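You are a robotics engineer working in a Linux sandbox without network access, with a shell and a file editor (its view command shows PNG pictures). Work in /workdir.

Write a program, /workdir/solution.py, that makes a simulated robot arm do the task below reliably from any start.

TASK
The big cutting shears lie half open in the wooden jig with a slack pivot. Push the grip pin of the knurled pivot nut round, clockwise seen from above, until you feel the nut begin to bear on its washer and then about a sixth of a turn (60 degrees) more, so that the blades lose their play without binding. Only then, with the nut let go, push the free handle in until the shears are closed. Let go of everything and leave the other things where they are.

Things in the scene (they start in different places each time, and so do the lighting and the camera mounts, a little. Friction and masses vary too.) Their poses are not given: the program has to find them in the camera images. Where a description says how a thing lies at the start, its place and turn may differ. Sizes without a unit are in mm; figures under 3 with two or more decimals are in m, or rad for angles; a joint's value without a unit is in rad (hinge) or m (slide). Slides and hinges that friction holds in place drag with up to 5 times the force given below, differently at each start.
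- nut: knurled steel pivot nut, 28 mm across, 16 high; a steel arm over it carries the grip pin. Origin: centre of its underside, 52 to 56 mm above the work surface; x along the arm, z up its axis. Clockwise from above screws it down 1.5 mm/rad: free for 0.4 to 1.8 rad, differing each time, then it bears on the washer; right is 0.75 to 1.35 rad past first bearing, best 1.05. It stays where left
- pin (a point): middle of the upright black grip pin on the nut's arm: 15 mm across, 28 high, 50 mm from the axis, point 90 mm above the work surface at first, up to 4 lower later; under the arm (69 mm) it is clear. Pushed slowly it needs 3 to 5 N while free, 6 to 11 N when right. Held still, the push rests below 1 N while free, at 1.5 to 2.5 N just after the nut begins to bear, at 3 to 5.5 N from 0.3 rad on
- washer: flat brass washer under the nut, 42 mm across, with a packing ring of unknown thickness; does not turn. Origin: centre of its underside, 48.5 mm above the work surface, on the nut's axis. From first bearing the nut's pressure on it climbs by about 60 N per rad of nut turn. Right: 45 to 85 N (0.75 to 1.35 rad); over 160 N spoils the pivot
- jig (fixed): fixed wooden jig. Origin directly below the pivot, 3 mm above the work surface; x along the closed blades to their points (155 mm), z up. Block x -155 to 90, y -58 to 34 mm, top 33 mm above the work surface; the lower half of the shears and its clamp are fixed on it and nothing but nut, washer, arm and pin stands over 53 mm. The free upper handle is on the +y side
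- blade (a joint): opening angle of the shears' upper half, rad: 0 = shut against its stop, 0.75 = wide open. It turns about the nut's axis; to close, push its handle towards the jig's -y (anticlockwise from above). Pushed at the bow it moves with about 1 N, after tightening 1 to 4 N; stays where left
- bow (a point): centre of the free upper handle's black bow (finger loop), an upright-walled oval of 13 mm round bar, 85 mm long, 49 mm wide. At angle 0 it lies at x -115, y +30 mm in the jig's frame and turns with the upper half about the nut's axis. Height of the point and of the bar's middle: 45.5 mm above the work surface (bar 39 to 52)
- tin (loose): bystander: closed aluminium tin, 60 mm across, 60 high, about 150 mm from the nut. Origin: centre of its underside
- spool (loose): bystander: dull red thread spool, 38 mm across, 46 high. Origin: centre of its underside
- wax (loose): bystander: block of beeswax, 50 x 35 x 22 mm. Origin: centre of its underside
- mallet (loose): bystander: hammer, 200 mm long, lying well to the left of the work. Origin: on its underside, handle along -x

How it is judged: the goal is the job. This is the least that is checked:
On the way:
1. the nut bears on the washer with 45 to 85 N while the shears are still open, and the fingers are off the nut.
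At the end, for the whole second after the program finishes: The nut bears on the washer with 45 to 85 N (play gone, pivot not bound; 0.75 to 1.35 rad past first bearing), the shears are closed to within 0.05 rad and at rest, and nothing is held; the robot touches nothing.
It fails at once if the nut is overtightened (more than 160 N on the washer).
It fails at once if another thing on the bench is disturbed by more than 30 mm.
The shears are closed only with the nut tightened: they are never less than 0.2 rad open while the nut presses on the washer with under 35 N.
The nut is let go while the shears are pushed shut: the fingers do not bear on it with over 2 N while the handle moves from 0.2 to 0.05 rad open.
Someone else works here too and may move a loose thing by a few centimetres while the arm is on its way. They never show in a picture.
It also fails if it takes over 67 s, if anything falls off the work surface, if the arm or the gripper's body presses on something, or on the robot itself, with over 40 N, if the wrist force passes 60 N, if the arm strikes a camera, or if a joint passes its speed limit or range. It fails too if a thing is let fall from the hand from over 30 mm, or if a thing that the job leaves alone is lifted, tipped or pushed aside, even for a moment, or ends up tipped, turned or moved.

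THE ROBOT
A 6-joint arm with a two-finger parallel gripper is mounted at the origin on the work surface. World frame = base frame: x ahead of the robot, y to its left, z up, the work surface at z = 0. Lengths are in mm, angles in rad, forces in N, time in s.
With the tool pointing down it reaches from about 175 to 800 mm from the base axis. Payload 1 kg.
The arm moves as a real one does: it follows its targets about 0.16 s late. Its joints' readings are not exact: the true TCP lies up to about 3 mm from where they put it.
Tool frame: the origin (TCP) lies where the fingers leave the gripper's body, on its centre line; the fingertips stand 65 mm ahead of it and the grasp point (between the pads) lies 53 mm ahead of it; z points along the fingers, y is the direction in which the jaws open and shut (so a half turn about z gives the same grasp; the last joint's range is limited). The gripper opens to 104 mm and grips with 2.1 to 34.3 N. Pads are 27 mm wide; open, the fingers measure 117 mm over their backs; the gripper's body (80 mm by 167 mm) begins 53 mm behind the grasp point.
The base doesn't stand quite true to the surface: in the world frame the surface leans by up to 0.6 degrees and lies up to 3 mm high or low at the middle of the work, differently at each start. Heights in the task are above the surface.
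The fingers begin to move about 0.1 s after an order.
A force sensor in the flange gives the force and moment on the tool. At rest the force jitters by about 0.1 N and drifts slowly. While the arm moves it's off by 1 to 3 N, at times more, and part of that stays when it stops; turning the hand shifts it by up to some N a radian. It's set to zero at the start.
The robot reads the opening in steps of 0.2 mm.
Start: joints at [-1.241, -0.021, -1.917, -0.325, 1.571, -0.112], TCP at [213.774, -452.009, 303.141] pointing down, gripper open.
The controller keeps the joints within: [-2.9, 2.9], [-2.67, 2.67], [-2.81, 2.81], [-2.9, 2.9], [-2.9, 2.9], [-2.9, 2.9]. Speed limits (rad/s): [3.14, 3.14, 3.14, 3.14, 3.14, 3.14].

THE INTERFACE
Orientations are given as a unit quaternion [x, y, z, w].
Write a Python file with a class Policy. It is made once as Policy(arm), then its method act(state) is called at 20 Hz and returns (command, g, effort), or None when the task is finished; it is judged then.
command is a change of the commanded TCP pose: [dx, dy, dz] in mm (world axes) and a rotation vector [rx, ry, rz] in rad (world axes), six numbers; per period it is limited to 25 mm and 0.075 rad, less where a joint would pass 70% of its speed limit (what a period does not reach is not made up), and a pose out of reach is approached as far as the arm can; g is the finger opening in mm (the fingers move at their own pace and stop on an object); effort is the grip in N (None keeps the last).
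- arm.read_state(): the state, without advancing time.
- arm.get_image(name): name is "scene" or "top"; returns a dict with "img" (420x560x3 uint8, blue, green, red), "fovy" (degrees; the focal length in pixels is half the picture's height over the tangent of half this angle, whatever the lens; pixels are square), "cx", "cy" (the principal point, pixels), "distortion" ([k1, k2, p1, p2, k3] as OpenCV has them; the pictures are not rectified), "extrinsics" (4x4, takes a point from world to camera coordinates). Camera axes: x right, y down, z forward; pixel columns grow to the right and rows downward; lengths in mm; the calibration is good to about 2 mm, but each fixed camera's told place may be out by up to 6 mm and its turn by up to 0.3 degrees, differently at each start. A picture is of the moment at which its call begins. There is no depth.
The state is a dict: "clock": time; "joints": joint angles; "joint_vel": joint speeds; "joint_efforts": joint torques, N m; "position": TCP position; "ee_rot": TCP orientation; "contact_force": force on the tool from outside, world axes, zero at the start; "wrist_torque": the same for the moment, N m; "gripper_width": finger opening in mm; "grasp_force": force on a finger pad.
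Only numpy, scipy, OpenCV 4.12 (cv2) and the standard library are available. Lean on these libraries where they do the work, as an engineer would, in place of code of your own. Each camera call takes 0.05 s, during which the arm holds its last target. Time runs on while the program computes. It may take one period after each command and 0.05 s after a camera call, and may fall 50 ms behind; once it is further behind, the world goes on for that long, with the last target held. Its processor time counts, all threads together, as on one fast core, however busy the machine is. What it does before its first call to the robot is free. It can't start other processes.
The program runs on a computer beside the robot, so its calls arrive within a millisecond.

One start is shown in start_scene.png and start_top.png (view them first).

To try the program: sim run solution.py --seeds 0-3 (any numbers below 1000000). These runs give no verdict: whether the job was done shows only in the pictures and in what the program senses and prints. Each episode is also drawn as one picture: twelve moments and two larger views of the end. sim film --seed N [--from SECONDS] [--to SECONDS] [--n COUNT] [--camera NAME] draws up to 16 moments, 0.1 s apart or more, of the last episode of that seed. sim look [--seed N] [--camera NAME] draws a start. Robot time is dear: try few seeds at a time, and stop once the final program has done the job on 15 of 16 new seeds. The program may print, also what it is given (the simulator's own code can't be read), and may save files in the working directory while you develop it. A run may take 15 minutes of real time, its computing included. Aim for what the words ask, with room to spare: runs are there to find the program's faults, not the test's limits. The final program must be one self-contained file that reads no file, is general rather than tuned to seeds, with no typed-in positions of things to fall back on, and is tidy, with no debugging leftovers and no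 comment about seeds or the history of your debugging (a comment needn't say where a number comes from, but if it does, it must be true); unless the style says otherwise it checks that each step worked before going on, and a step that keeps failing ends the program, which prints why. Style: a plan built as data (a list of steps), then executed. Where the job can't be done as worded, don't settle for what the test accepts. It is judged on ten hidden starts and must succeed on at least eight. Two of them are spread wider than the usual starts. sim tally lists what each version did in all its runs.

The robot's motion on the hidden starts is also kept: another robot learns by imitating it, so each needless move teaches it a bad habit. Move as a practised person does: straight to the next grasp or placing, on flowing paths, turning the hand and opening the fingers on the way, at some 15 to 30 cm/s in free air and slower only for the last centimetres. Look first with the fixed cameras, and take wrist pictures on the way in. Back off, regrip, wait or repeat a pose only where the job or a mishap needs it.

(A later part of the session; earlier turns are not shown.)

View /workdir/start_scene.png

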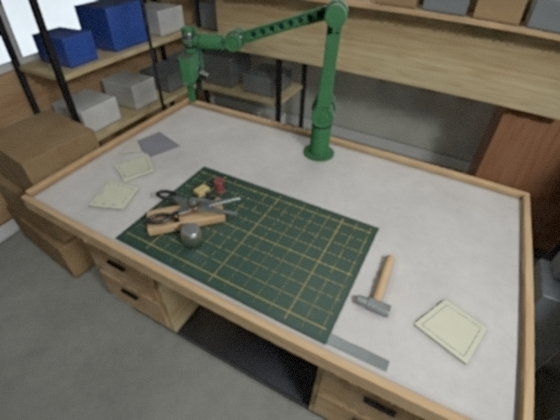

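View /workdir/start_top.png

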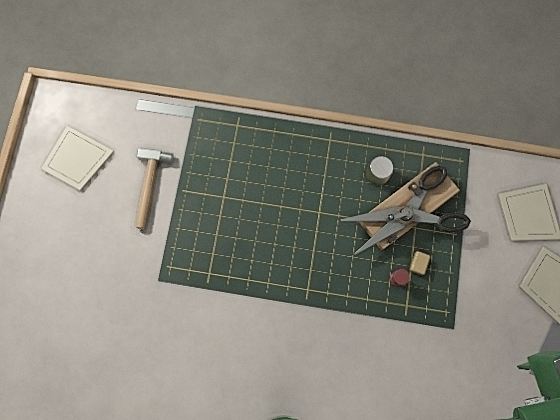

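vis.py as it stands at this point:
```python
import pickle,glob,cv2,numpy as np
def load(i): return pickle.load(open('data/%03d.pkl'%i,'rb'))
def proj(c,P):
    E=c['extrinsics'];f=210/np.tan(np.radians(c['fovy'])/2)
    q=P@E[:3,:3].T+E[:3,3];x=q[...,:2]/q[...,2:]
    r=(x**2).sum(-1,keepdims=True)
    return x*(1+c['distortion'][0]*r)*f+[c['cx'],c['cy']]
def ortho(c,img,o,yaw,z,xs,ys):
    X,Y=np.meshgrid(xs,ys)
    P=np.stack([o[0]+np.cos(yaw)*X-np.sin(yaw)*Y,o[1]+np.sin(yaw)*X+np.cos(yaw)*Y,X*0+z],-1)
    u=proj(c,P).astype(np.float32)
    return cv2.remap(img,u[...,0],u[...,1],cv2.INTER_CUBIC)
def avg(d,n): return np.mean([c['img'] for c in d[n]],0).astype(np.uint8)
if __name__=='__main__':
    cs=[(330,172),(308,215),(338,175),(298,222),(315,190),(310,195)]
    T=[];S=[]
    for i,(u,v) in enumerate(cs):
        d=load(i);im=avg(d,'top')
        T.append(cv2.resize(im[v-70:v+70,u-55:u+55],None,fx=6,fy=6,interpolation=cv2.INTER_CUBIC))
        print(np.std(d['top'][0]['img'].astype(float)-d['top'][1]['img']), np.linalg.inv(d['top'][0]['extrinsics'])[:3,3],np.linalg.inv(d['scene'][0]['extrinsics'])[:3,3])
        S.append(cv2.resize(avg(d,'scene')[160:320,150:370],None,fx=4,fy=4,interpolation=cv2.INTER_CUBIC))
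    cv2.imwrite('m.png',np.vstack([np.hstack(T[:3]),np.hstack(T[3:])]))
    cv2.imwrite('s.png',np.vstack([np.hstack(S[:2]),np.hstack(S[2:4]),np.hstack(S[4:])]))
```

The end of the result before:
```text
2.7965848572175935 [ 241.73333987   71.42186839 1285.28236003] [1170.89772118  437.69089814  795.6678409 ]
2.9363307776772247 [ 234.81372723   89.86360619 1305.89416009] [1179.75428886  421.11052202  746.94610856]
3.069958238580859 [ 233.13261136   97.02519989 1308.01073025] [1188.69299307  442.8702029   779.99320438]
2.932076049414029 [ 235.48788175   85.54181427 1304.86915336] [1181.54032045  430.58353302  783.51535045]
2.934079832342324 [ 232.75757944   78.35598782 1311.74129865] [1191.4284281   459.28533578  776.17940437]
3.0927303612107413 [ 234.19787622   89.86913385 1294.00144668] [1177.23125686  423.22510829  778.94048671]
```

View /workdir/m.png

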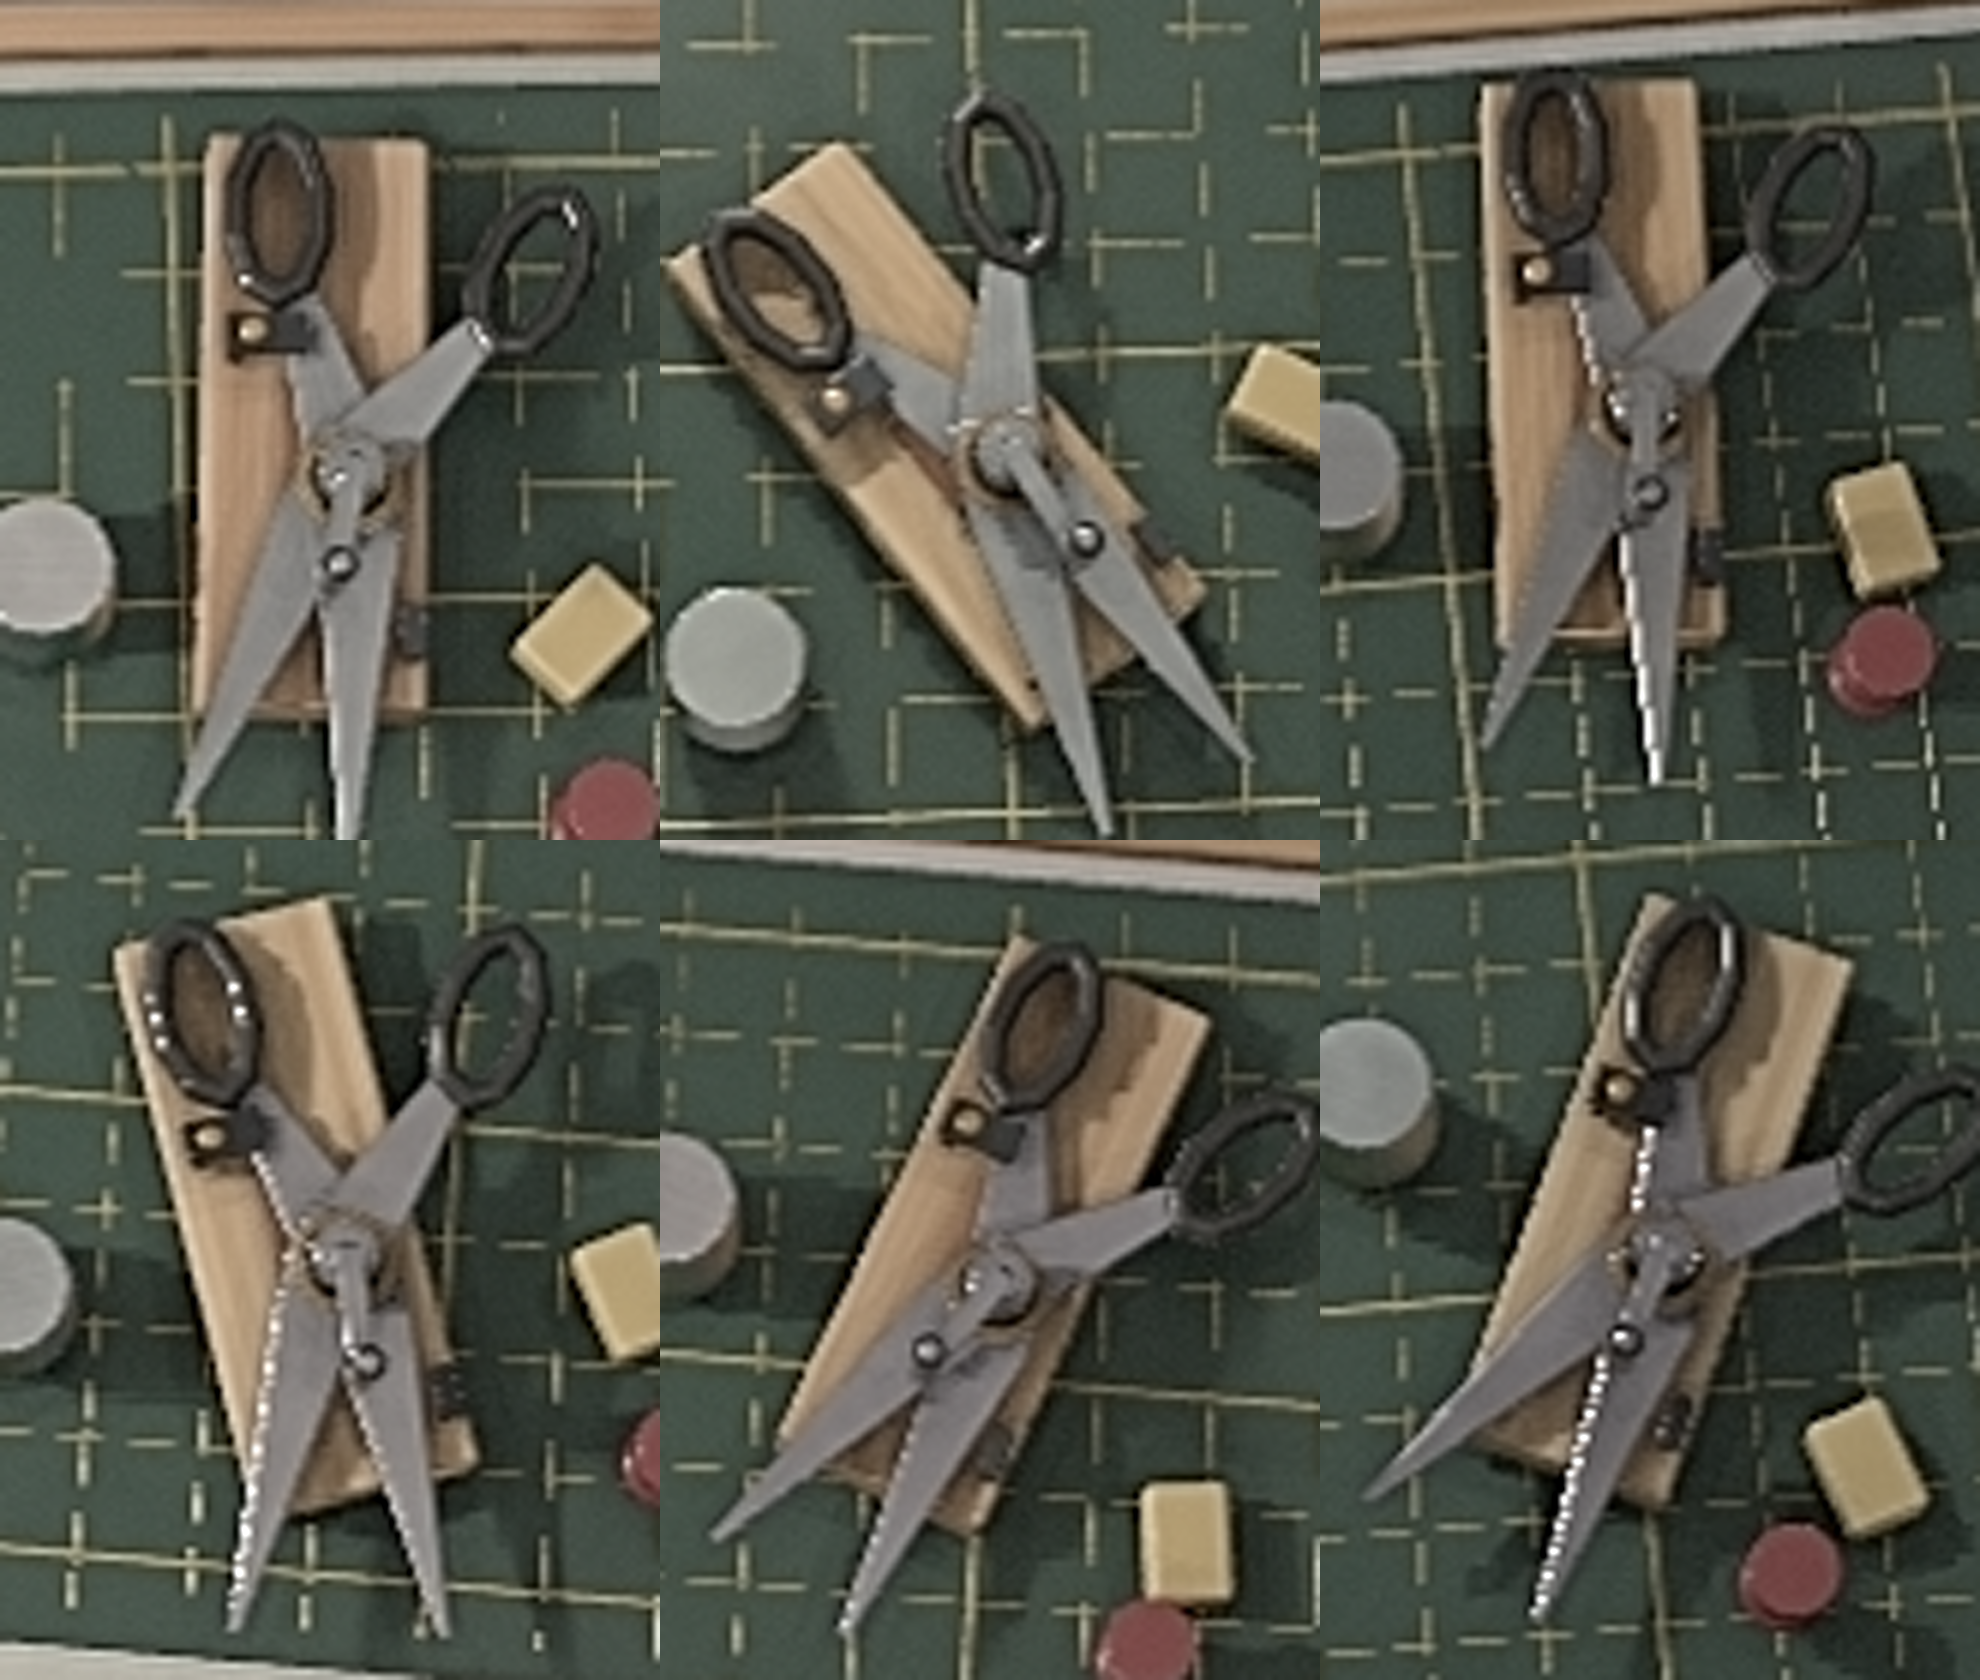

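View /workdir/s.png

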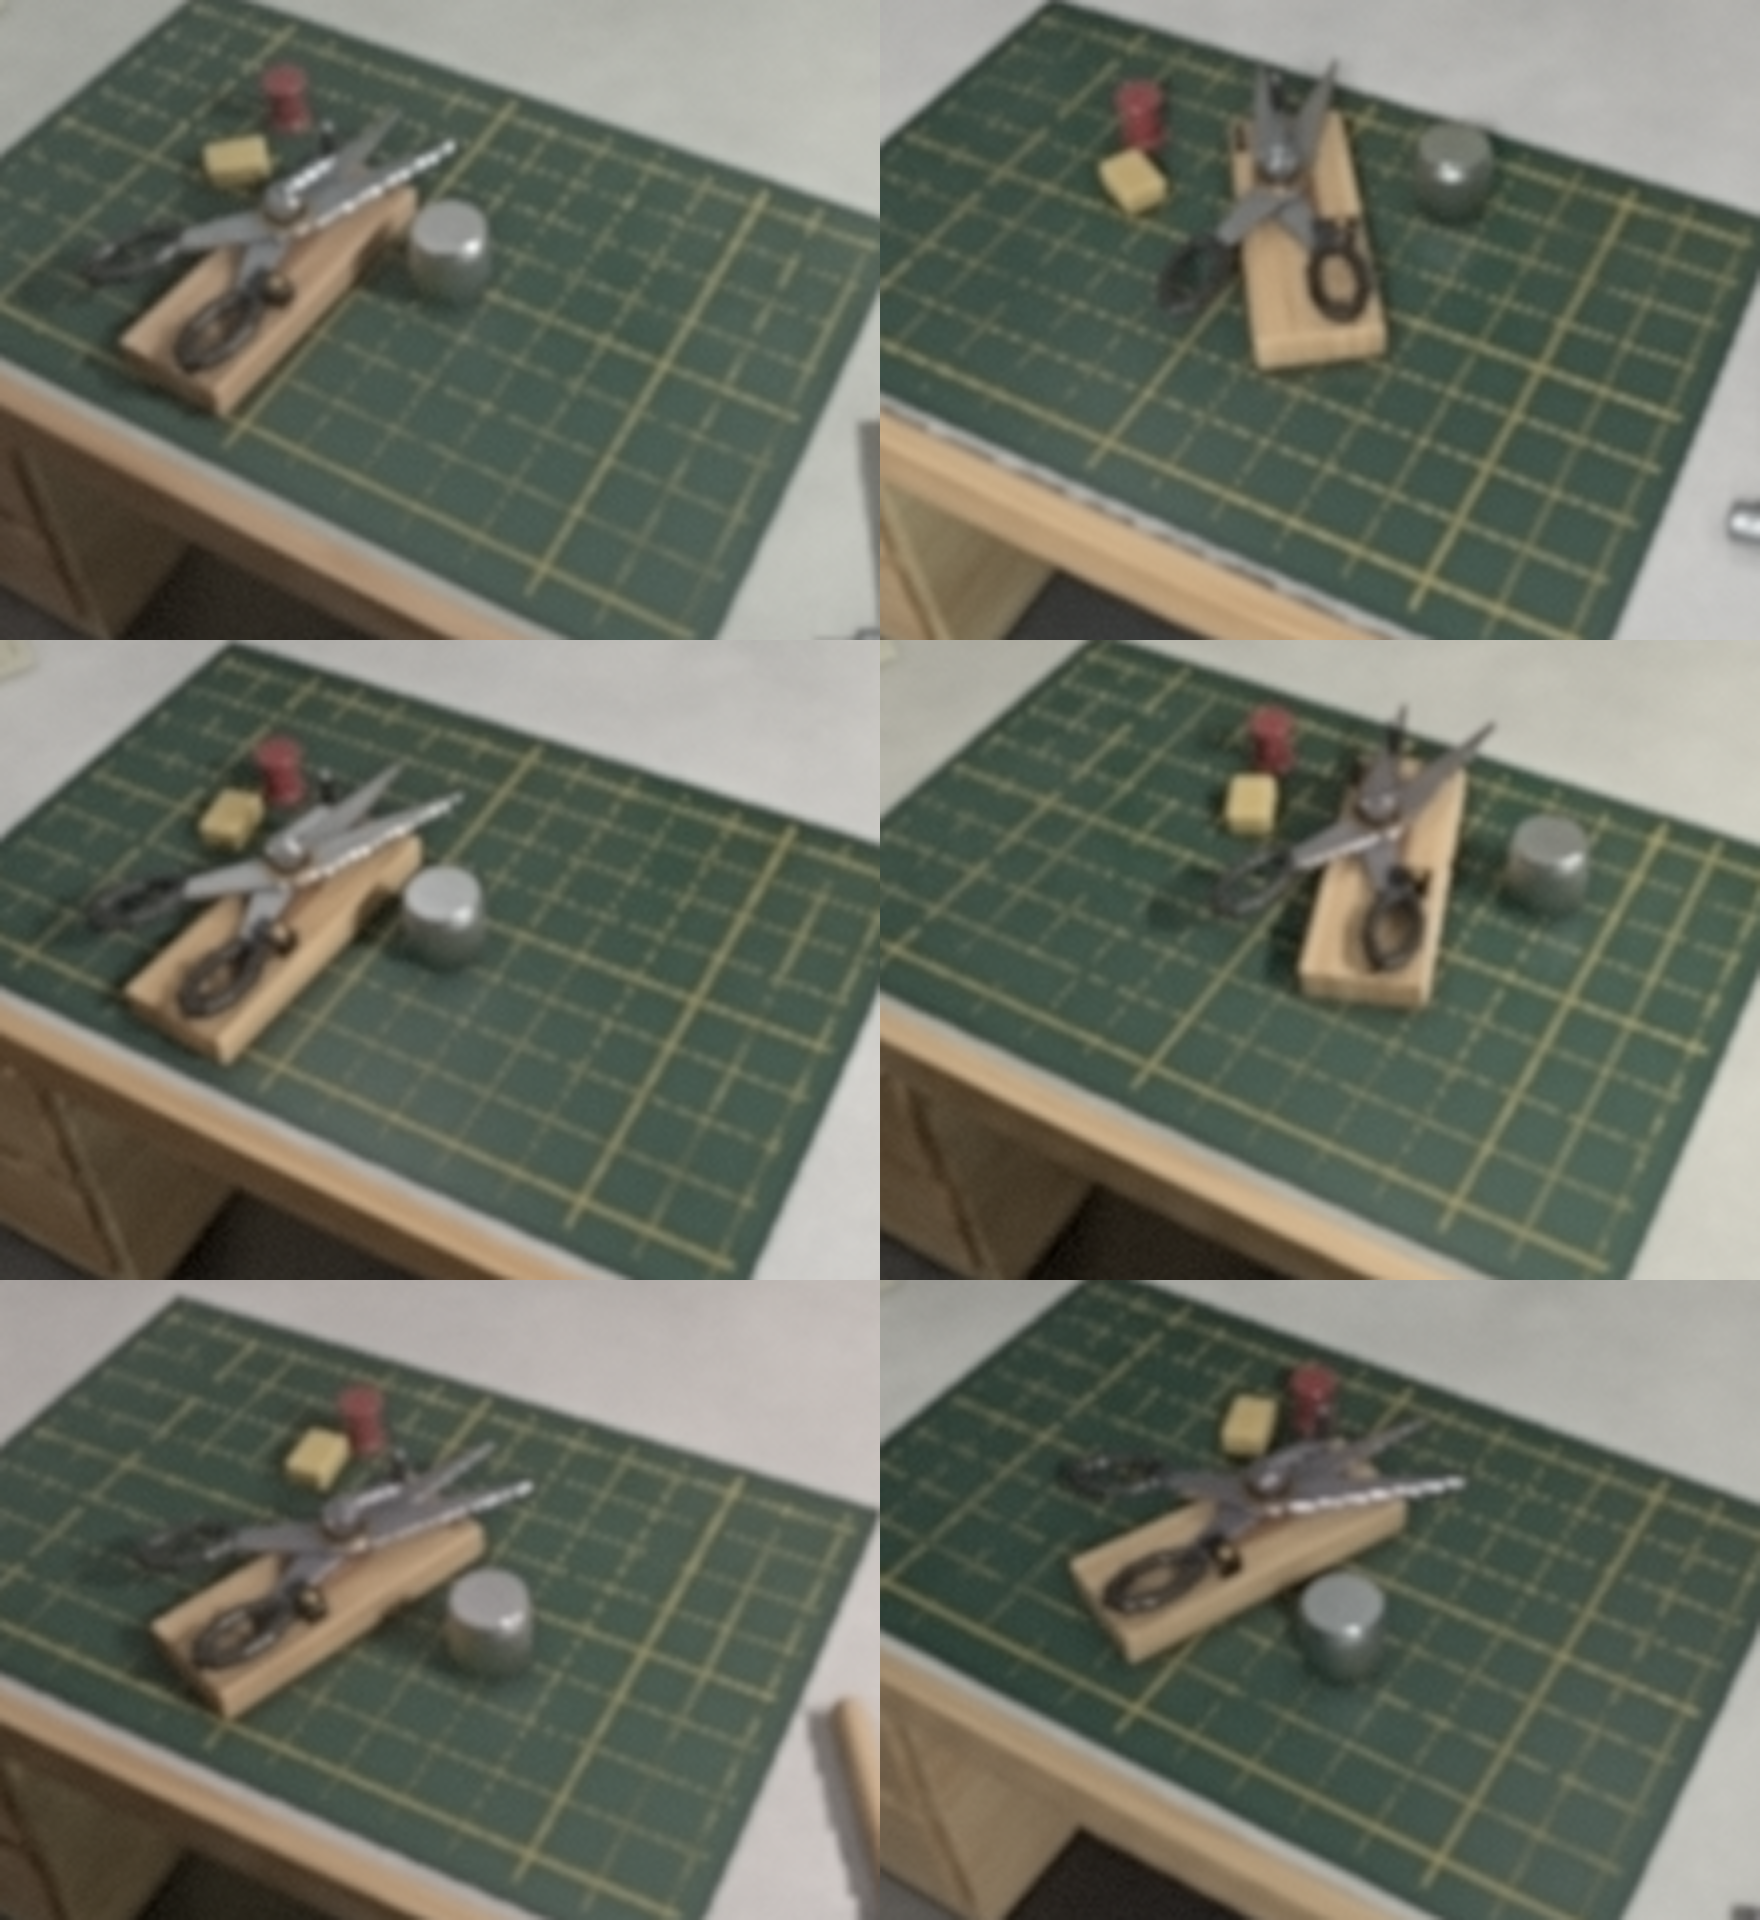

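```bash
cd /workdir; cat > v1.py <<'E'
from vis import *
import time
from scipy.optimize import minimize
from scipy.ndimage import map_coordinates
def wood(im):
    f=im.astype(np.float32)+1
    return np.clip(((f[...,2]-f[...,0])/(f[...,2]+f[...,0]+20)-0.04)/0.12,0,1)*np.clip(((f[...,2]-f[...,1])/(f[...,2]+f[...,1])+0.0)/0.04,0,1)
def coarse(c,im):
    xs=np.arange(100,900,4.);ys=np.arange(-560,560,4.)
    W=ortho(c,cv2.GaussianBlur(wood(im),(0,0),.8),(0,0),0,33,xs,ys)
    g=np.arange(-44,45)*4.;X,Y=np.meshgrid(g,g);best=(-1,)
    for yaw in np.arange(0,2*np.pi,np.radians(5)):
        x=np.cos(yaw)*X+np.sin(yaw)*Y;y=-np.sin(yaw)*X+np.cos(yaw)*Y
        ins=(x>-155)&(x<90)&(y>-58)&(y<34)
        ring=(x>-167)&(x<102)&(y>-70)&(y<46)&~ins
        steel=(x>-60)&(x<90)&(abs(y)<15)
        T=(ins*1.-ring-2*steel).astype(np.float32)
        r=cv2.filter2D(W,-1,T,borderType=cv2.BORDER_CONSTANT)
        _,m,_,l=cv2.minMaxLoc(r)
        if m>best[0]:best=(m,xs[l[0]],ys[l[1]],yaw)
    return best
def refine(c,im,p):
    W=cv2.GaussianBlur(wood(im),(0,0),.7)
    pts=[];ns=[]
    for x in np.arange(-150,86,4.):
        pts+=[(x,-58),(x,34)];ns+=[(0,-1),(0,1)]
    for y in np.arange(-54,31,2.):
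        pts+=[(-155,y),(90,y)];ns+=[(-1,0),(1,0)]
    pts=np.array(pts);ns=np.array(ns)
    def samp(p,q):
        R=np.array([[np.cos(p[2]/100),-np.sin(p[2]/100)],[np.sin(p[2]/100),np.cos(p[2]/100)]])
        u=proj(c,np.c_[q@R.T+p[:2],np.full(len(q),31)])
        return map_coordinates(W,u[:,::-1].T,order=1)
    r=minimize(lambda p:-(samp(p,pts-2*ns)-samp(p,pts+2*ns)).mean(),[p[0],p[1],p[2]*100],method='Powell')
    return r.x/[1,1,100],r.fun
if __name__=='__main__':
  T=[];PP=[]
  for i in range(16):
    d=load(i);c=d['top'][0];im=avg(d,'top')
    t=time.time();b=coarse(c,im);p,f=refine(c,im,b[1:]);p2,f2=refine(d['scene'][0],avg(d,'scene'),p)
    print(i,np.round(b,2),p.round(2),round(f,2),(p2-p).round(2),round(f2,2),time.time()-t)
    PP.append(p)
    T.append(ortho(c,im,p,p[2],46,np.arange(-180,180,.5),np.arange(150,-120,-.5)))
  np.save('pp.npy',PP)
  cv2.imwrite('m.png',np.vstack([np.hstack(T[i:i+3]) for i in range(0,12,3)]))
  M=cv2.resize(np.mean(T,0).astype(np.uint8),None,fx=2,fy=2)
  for x in range(-180,180,20):
    cv2.line(M,((x+180)*4,0),((x+180)*4,1080),(255,255,0) if x==0 else (90,90,0),1);cv2.putText(M,str(x),((x+180)*4,12),0,.4,(255,255,255))
  for y in range(-120,150,20):
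    cv2.line(M,(0,(150-y)*4),(1440,(150-y)*4),(255,255,0) if y==0 else (90,90,0),1);cv2.putText(M,str(y),(0,(150-y)*4),0,.4,(255,255,255))
  cv2.imwrite('s.png',M)
E
python3 v1.py
```

View /workdir/m.png

View /workdir/s.png

```text
0 [581.97 596.   -64.     3.05] [592.3  -67.75   3.08] -0.28 [8.980e+00 2.054e+01 1.000e-02] -0.21 0.371706485748291
1 [626.95 492.     8.     3.75] [489.04   8.75   3.75] -0.34 [ 3.833e+01  8.000e+00 -3.000e-02] -0.24 0.4021742343902588
2 [601.75 612.   -80.     3.05] [608.36 -83.16   3.06] -0.27 [16.6  32.32  0.  ] -0.24 0.43152952194213867
3 [590.17 480.    36.     3.49] [481.87  35.9    3.47] -0.32 [ 0.33  6.94 -0.04] -0.13 0.46312761306762695
4 [609.53 572.     0.     2.79] [568.7   -1.87   2.78] -0.29 [10.81 15.4  -0.18] -0.07 0.48217082023620605
5 [583.86 544.   -12.     2.71] [544.2 -13.3   2.7] -0.31 [20.51  9.62 -0.1 ] -0.15 0.42096424102783203
6 [571.16 552.   172.     3.23] [548.9  167.59   3.2 ] -0.28 [ 1.834e+01  2.900e+00 -1.000e-02] -0.17 0.44079160690307617
7 [564.87 572.   -72.     2.88] [566.66 -74.84   2.9 ] -0.27 [ 4.74 -0.84 -0.02] -0.05 0.42734336853027344
8 [608.86 592.    64.     3.23] [590.5   62.31   3.22] -0.27 [-6.67  1.79 -0.  ] -0.09 0.42284250259399414
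9 [591.9 512.  108.    3.4] [513.9  107.71   3.41] -0.3 [ 2.06  2.49 -0.02] -0.1 0.4453847408294678
10 [603.44 528.   -28.     2.79] [531.61 -24.93   2.76] -0.24 [ 7.63  0.73 -0.02] -0.12 0.4361307621002197
11 [610.52 588.    88.     2.62] [585.58  85.45   2.6 ] -0.31 [28.52  8.78 -0.16] -0.18 0.5076959133148193
12 [566.58 608.   120.     3.14] [606.07 118.73   3.13] -0.24 [21.82 -2.23 -0.  ] -0.15 0.40984010696411133
13 [543.97 596.   180.     2.79] [598.05 176.62   2.8 ] -0.27 [ 7.95 -3.97  0.  ] -0.15 0.49985623359680176
14 [599.04 492.    52.     3.75] [486.01  54.9    3.73] -0.26 [ 3.042e+01  7.700e+00 -2.000e-02] -0.23 0.5287137031555176
15 [563.5  580.     0.     2.88] [580.3   -1.57   2.89] -0.26 [24.82 16.67 -0.  ] -0.22 0.4505445957183838
```

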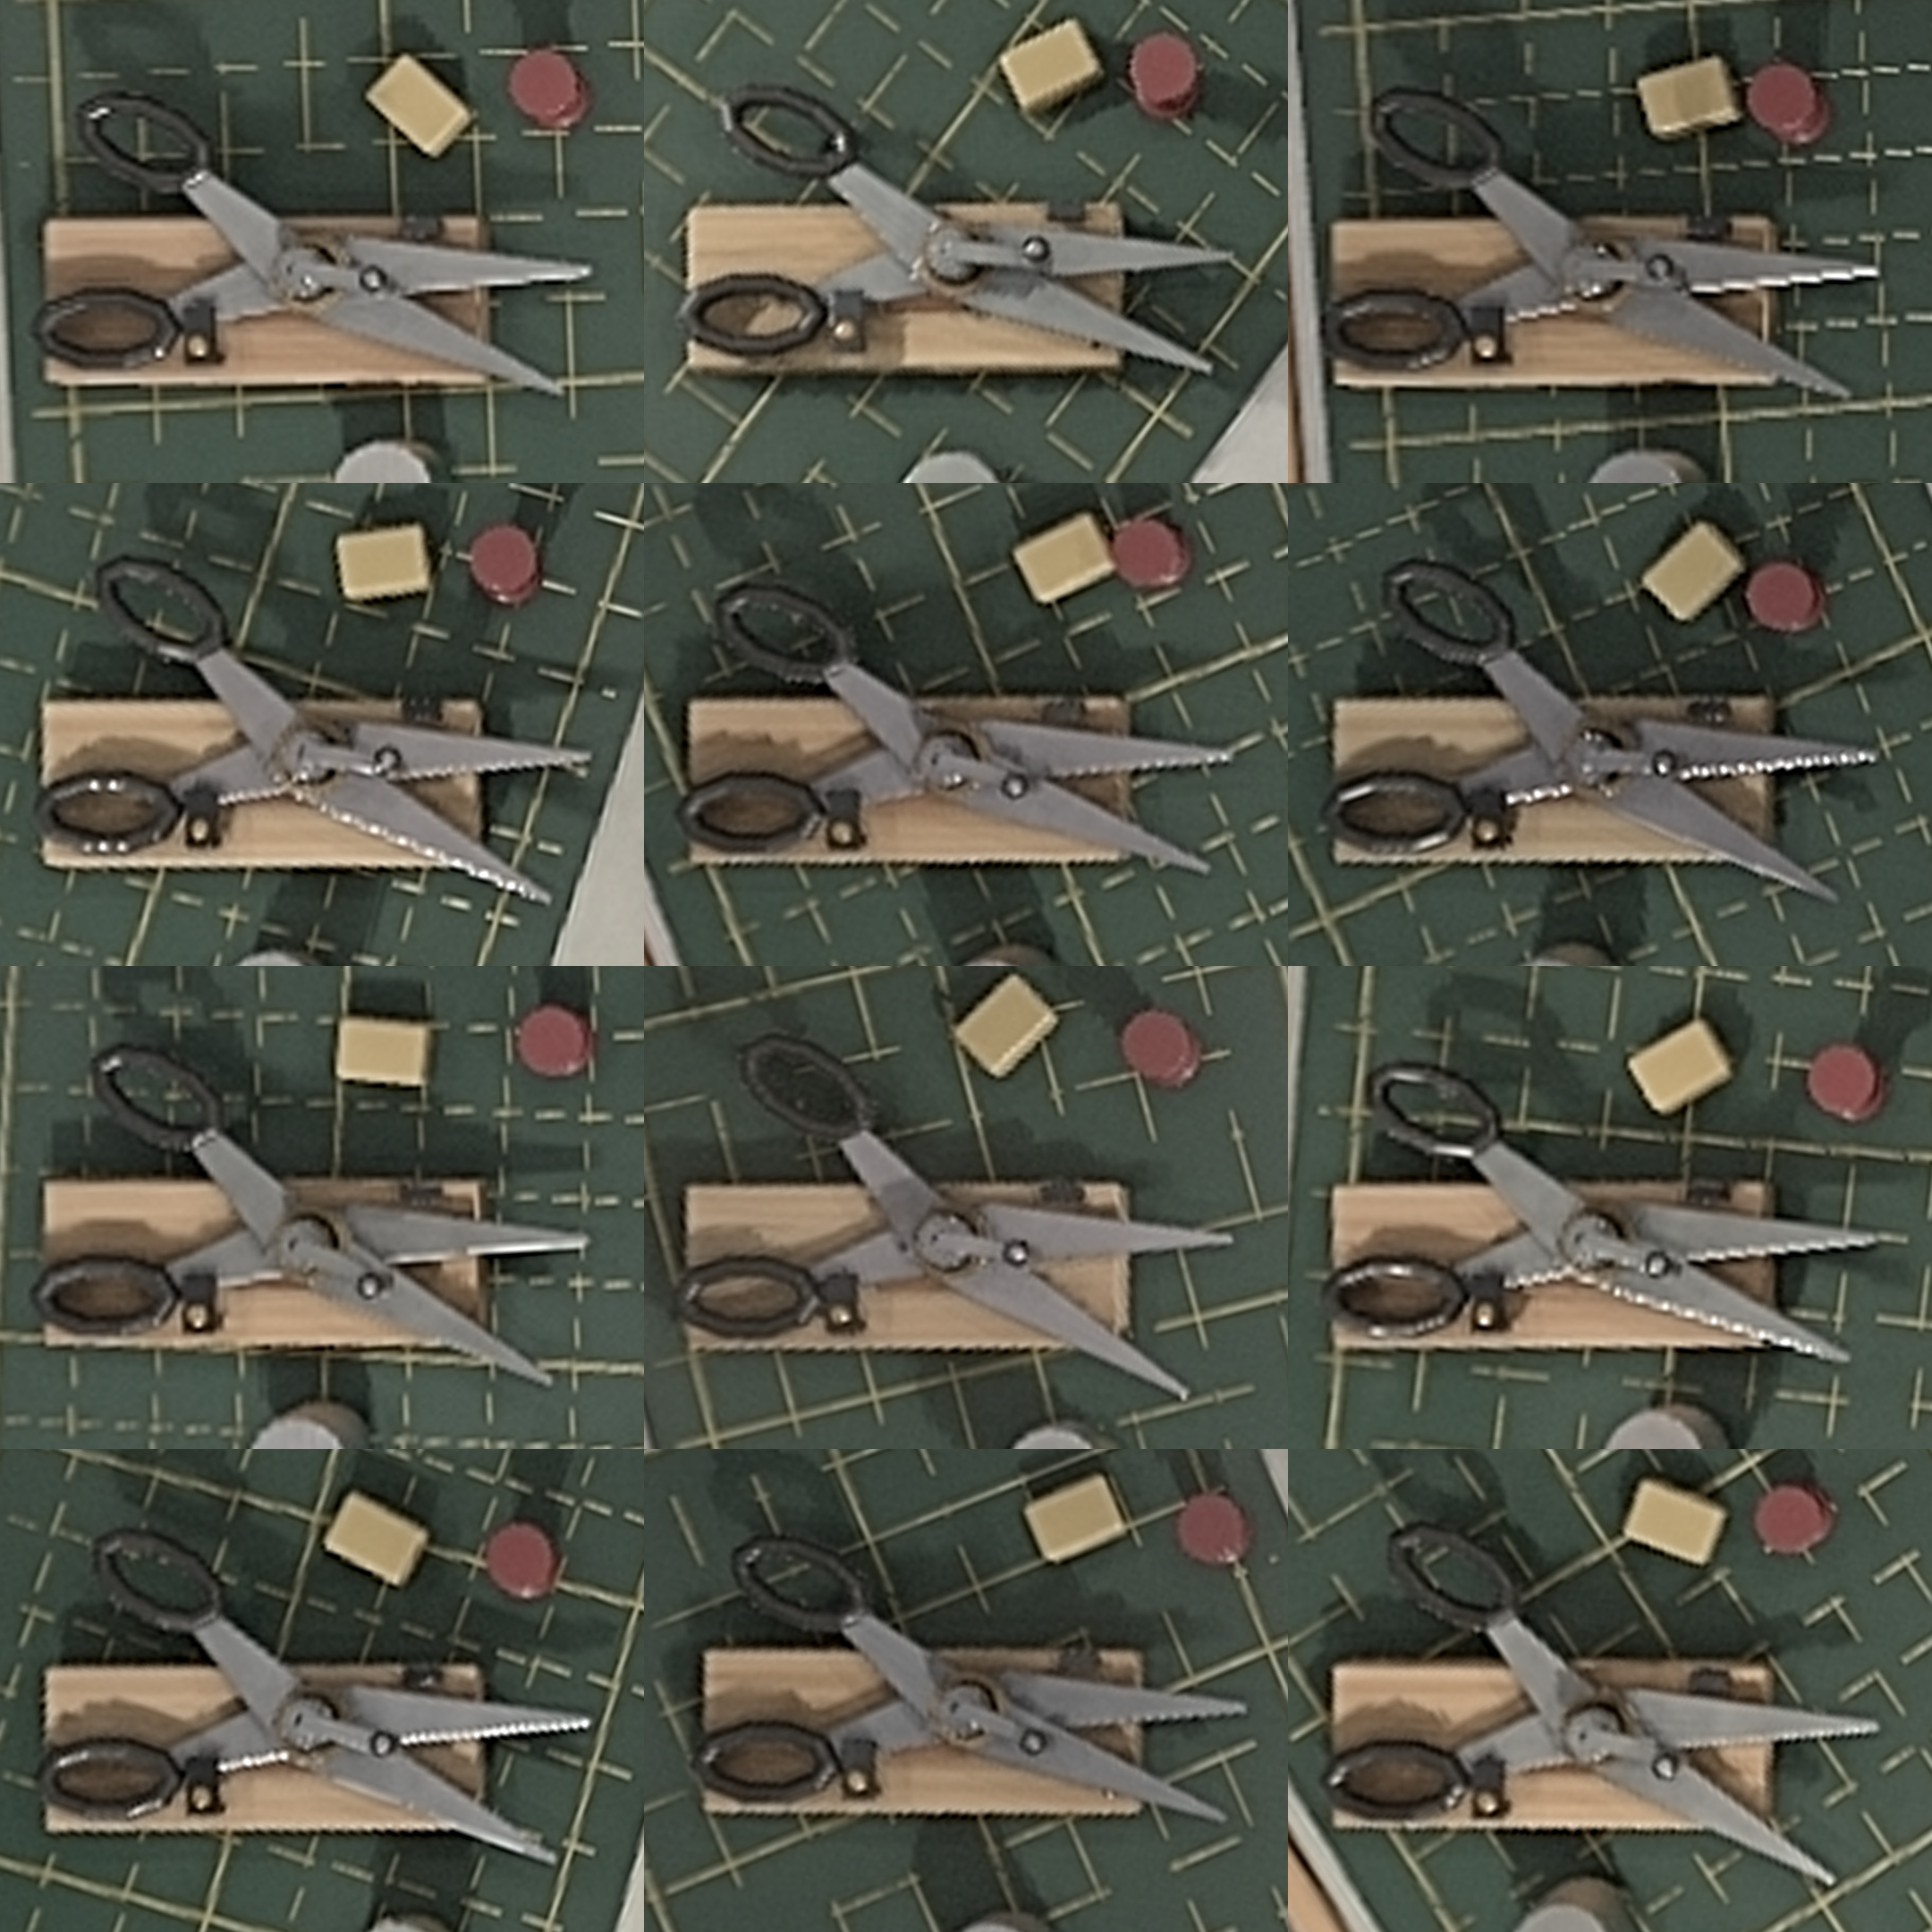

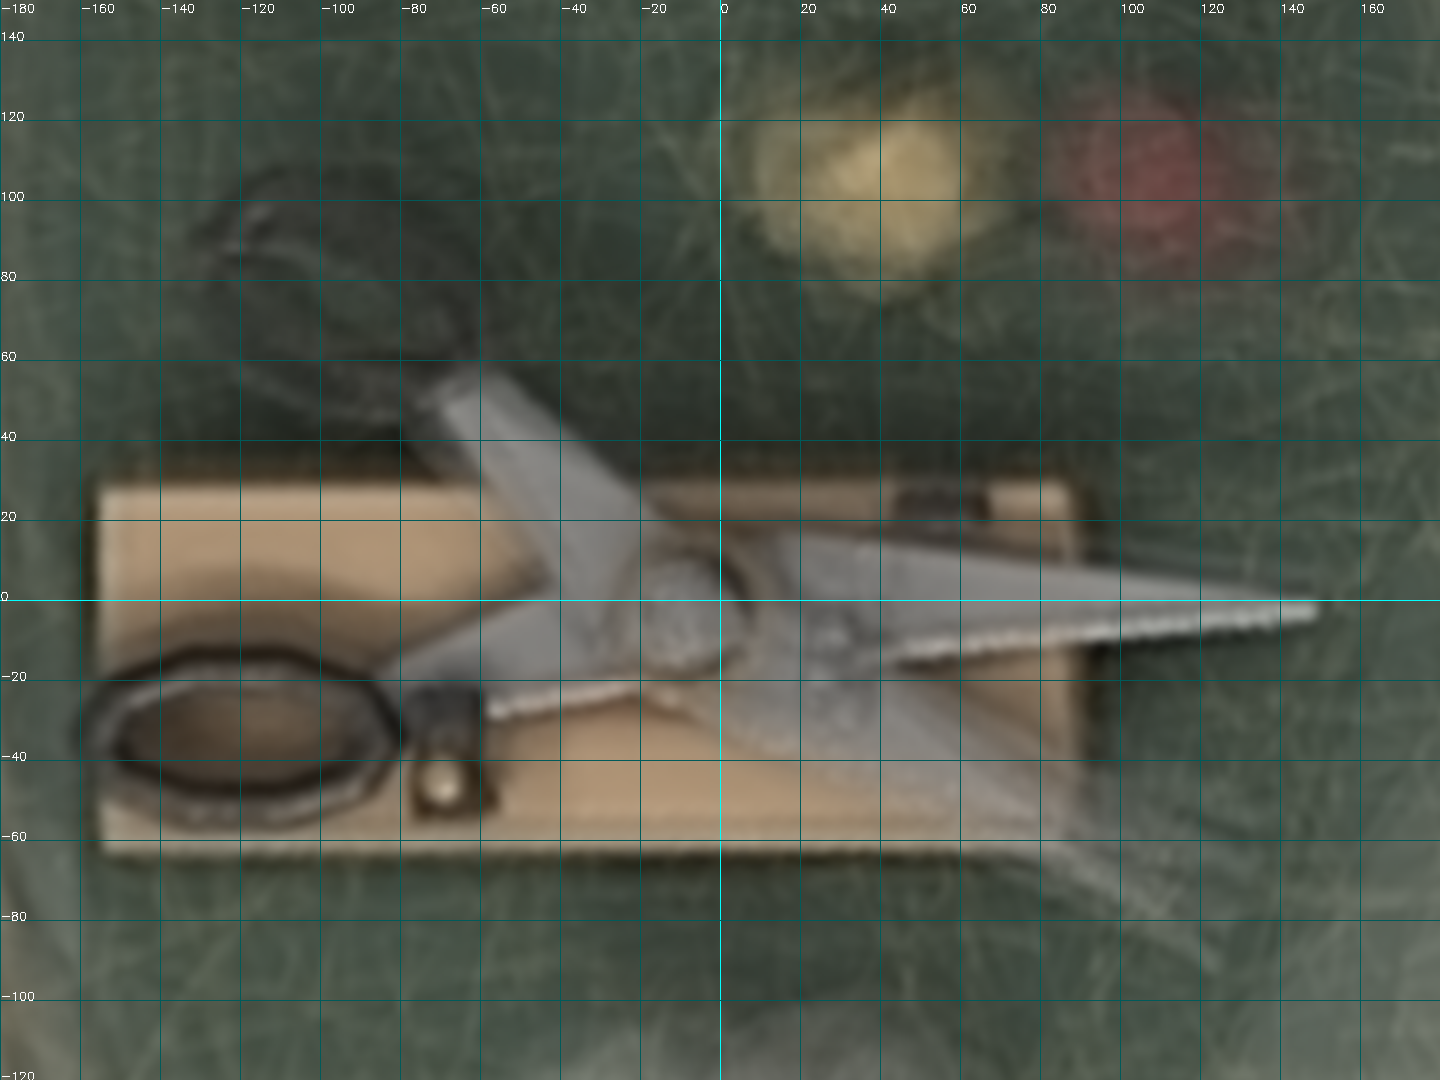

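```bash
cd /workdir; cat > v2.py <<'E'
from v1 import *
def refine2(c,im,p):
    W=cv2.GaussianBlur(np.log(im[...,2].astype(np.float32)+20),(0,0),.6)
    pts=[];ns=[]
    for x in np.arange(-150,86,4.):
        pts+=[(x,-58,32),(x,34,32)];ns+=[(0,-1,0),(0,1,0)]
    for y in np.arange(-54,31,2.):
        pts+=[(-155,y,32),(90,y,32)];ns+=[(-1,0,0),(1,0,0)]
    for a in np.linspace(0,2*np.pi,50)[:-1]:
        if np.cos(a)>-.7:
            n=-np.array([np.cos(a)/42.5,np.sin(a)/24.5,0]);pts+=[(-115+42*np.cos(a),-30+24*np.sin(a),44)];ns+=[n/np.linalg.norm(n)]
    pts=np.array(pts);ns=np.array(ns)
    def samp(p,q):
        R=np.array([[np.cos(p[2]/100),-np.sin(p[2]/100)],[np.sin(p[2]/100),np.cos(p[2]/100)]])
        u=proj(c,np.c_[q[:,:2]@R.T+p[:2],q[:,2]])
        return map_coordinates(W,u[:,::-1].T,order=1)
    p=np.array([p[0],p[1],p[2]*100])
    for w in (5,2):
        r=minimize(lambda p:-(samp(p,pts-w*ns)-samp(p,pts+w*ns)).mean(),p,method='Nelder-Mead',options=dict(initial_simplex=p+np.r_[np.zeros((1,3)),np.eye(3)*w*.7],xatol=.05));p=r.x
    return r.x/[1,1,100],r.fun
def grid(M,name):
  for x in range(-180,180,20):
    cv2.line(M,((x+180)*4,0),((x+180)*4,1080),(255,255,0) if x==0 else (90,90,0),1);cv2.putText(M,str(x),((x+180)*4,12),0,.4,(255,255,255))
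  for y in range(-120,150,20):
    cv2.line(M,(0,(150-y)*4),(1440,(150-y)*4),(255,255,0) if y==0 else (90,90,0),1);cv2.putText(M,str(y),(0,(150-y)*4),0,.4,(255,255,255))
  return M[200:920]
if __name__=='__main__':
  T=[];U=[];V=[];PP=np.load('pp.npy');Q=[]
  for i in range(16):
    d=load(i);c=d['top'][0];im=avg(d,'top')
    p,f=refine2(c,im,PP[i]);p2,f2=refine2(d['scene'][0],avg(d,'scene'),p)
    Q.append(p)
    A=np.arange(.25,.8,.004);r=np.arange(115,150,2.)
    g=im.mean(-1)
    s=[map_coordinates(g,proj(c,np.c_[p[0]+r*np.cos(p[2]-a),p[1]+r*np.sin(p[2]-a),r*0+47])[:,::-1].T,order=1).mean() for a in A]
    a=A[np.argmax(cv2.GaussianBlur(np.array(s),(0,0),5))]
    print(i,p.round(2),round(f,2),(p2-p).round(2),round(f2,2),a)
    T.append(ortho(c,im,p,p[2],43,np.arange(-180,180,.25),np.arange(150,-120,-.25)))
    U.append(ortho(c,im,p,p[2]-a,47,np.arange(-180,180,.25),np.arange(150,-120,-.25)))
    V.append(ortho(c,im,p,p[2],104,np.arange(-20,80,.28),np.arange(50,-50,-.28))[:357,:357])
    cv2.circle(V[-1],(71,178),178,(0,255,255),1)
  np.save('pq.npy',Q)
  cv2.imwrite('s.png',np.vstack([grid(np.mean(T,0).astype(np.uint8),0),grid(np.mean(U,0).astype(np.uint8),0)]))
  cv2.imwrite('m.png',np.vstack([np.hstack(V[i:i+4]) for i in range(0,16,4)]))
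E
python3 v2.py
```

View /workdir/m.png

View /workdir/s.png

```text
0 [598.24 -63.44   3.08] -0.45 [-1.132e+01 -4.590e+00 -1.000e-02] -0.12 0.43000000000000016
1 [494.88   7.61   3.76] -0.5 [15.36 -3.96 -0.  ] -0.17 0.41000000000000014
2 [614.03 -78.5    3.07] -0.46 [ 0.02 15.93 -0.08] -0.12 0.4500000000000002
3 [484.57  42.05   3.47] -0.57 [ 5.12  9.06 -0.03] -0.18 0.5500000000000003
4 [5.7493e+02 2.8000e-01 2.7800e+00] -0.5 [ 2.98 -3.14 -0.  ] -0.1 0.41800000000000015
5 [549.76 -11.66   2.7 ] -0.53 [15.38  9.89 -0.12] -0.13 0.5540000000000003
6 [554.1  172.63   3.2 ] -0.42 [-3.4   6.55 -0.04] -0.17 0.5260000000000002
7 [573.75 -71.59   2.9 ] -0.43 [ 7.86  1.75 -0.03] -0.11 0.5820000000000003
8 [595.92  67.16   3.22] -0.51 [-4.86  6.46 -0.03] -0.17 0.4580000000000002
9 [516.33 112.83   3.41] -0.61 [ 7.86  6.77 -0.02] -0.19 0.5260000000000002
10 [526.21 -27.36   2.75] -0.51 [ 5.74  5.99 -0.02] -0.09 0.40600000000000014
11 [592.86  88.06   2.6 ] -0.46 [10.28 -1.84 -0.03] -0.15 0.5860000000000003
12 [613.13 121.74   3.14] -0.42 [13.33  2.65 -0.04] -0.18 0.43800000000000017
13 [605.41 180.16   2.81] -0.34 [-5.47 -0.97 -0.02] -0.16 0.5820000000000003
14 [491.54  54.22   3.73] -0.51 [ 6.46  0.85 -0.01] -0.13 0.6100000000000003
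15 [586.77   0.76   2.89] -0.37 [ 8.53 10.03 -0.09] -0.13 0.5100000000000002
```

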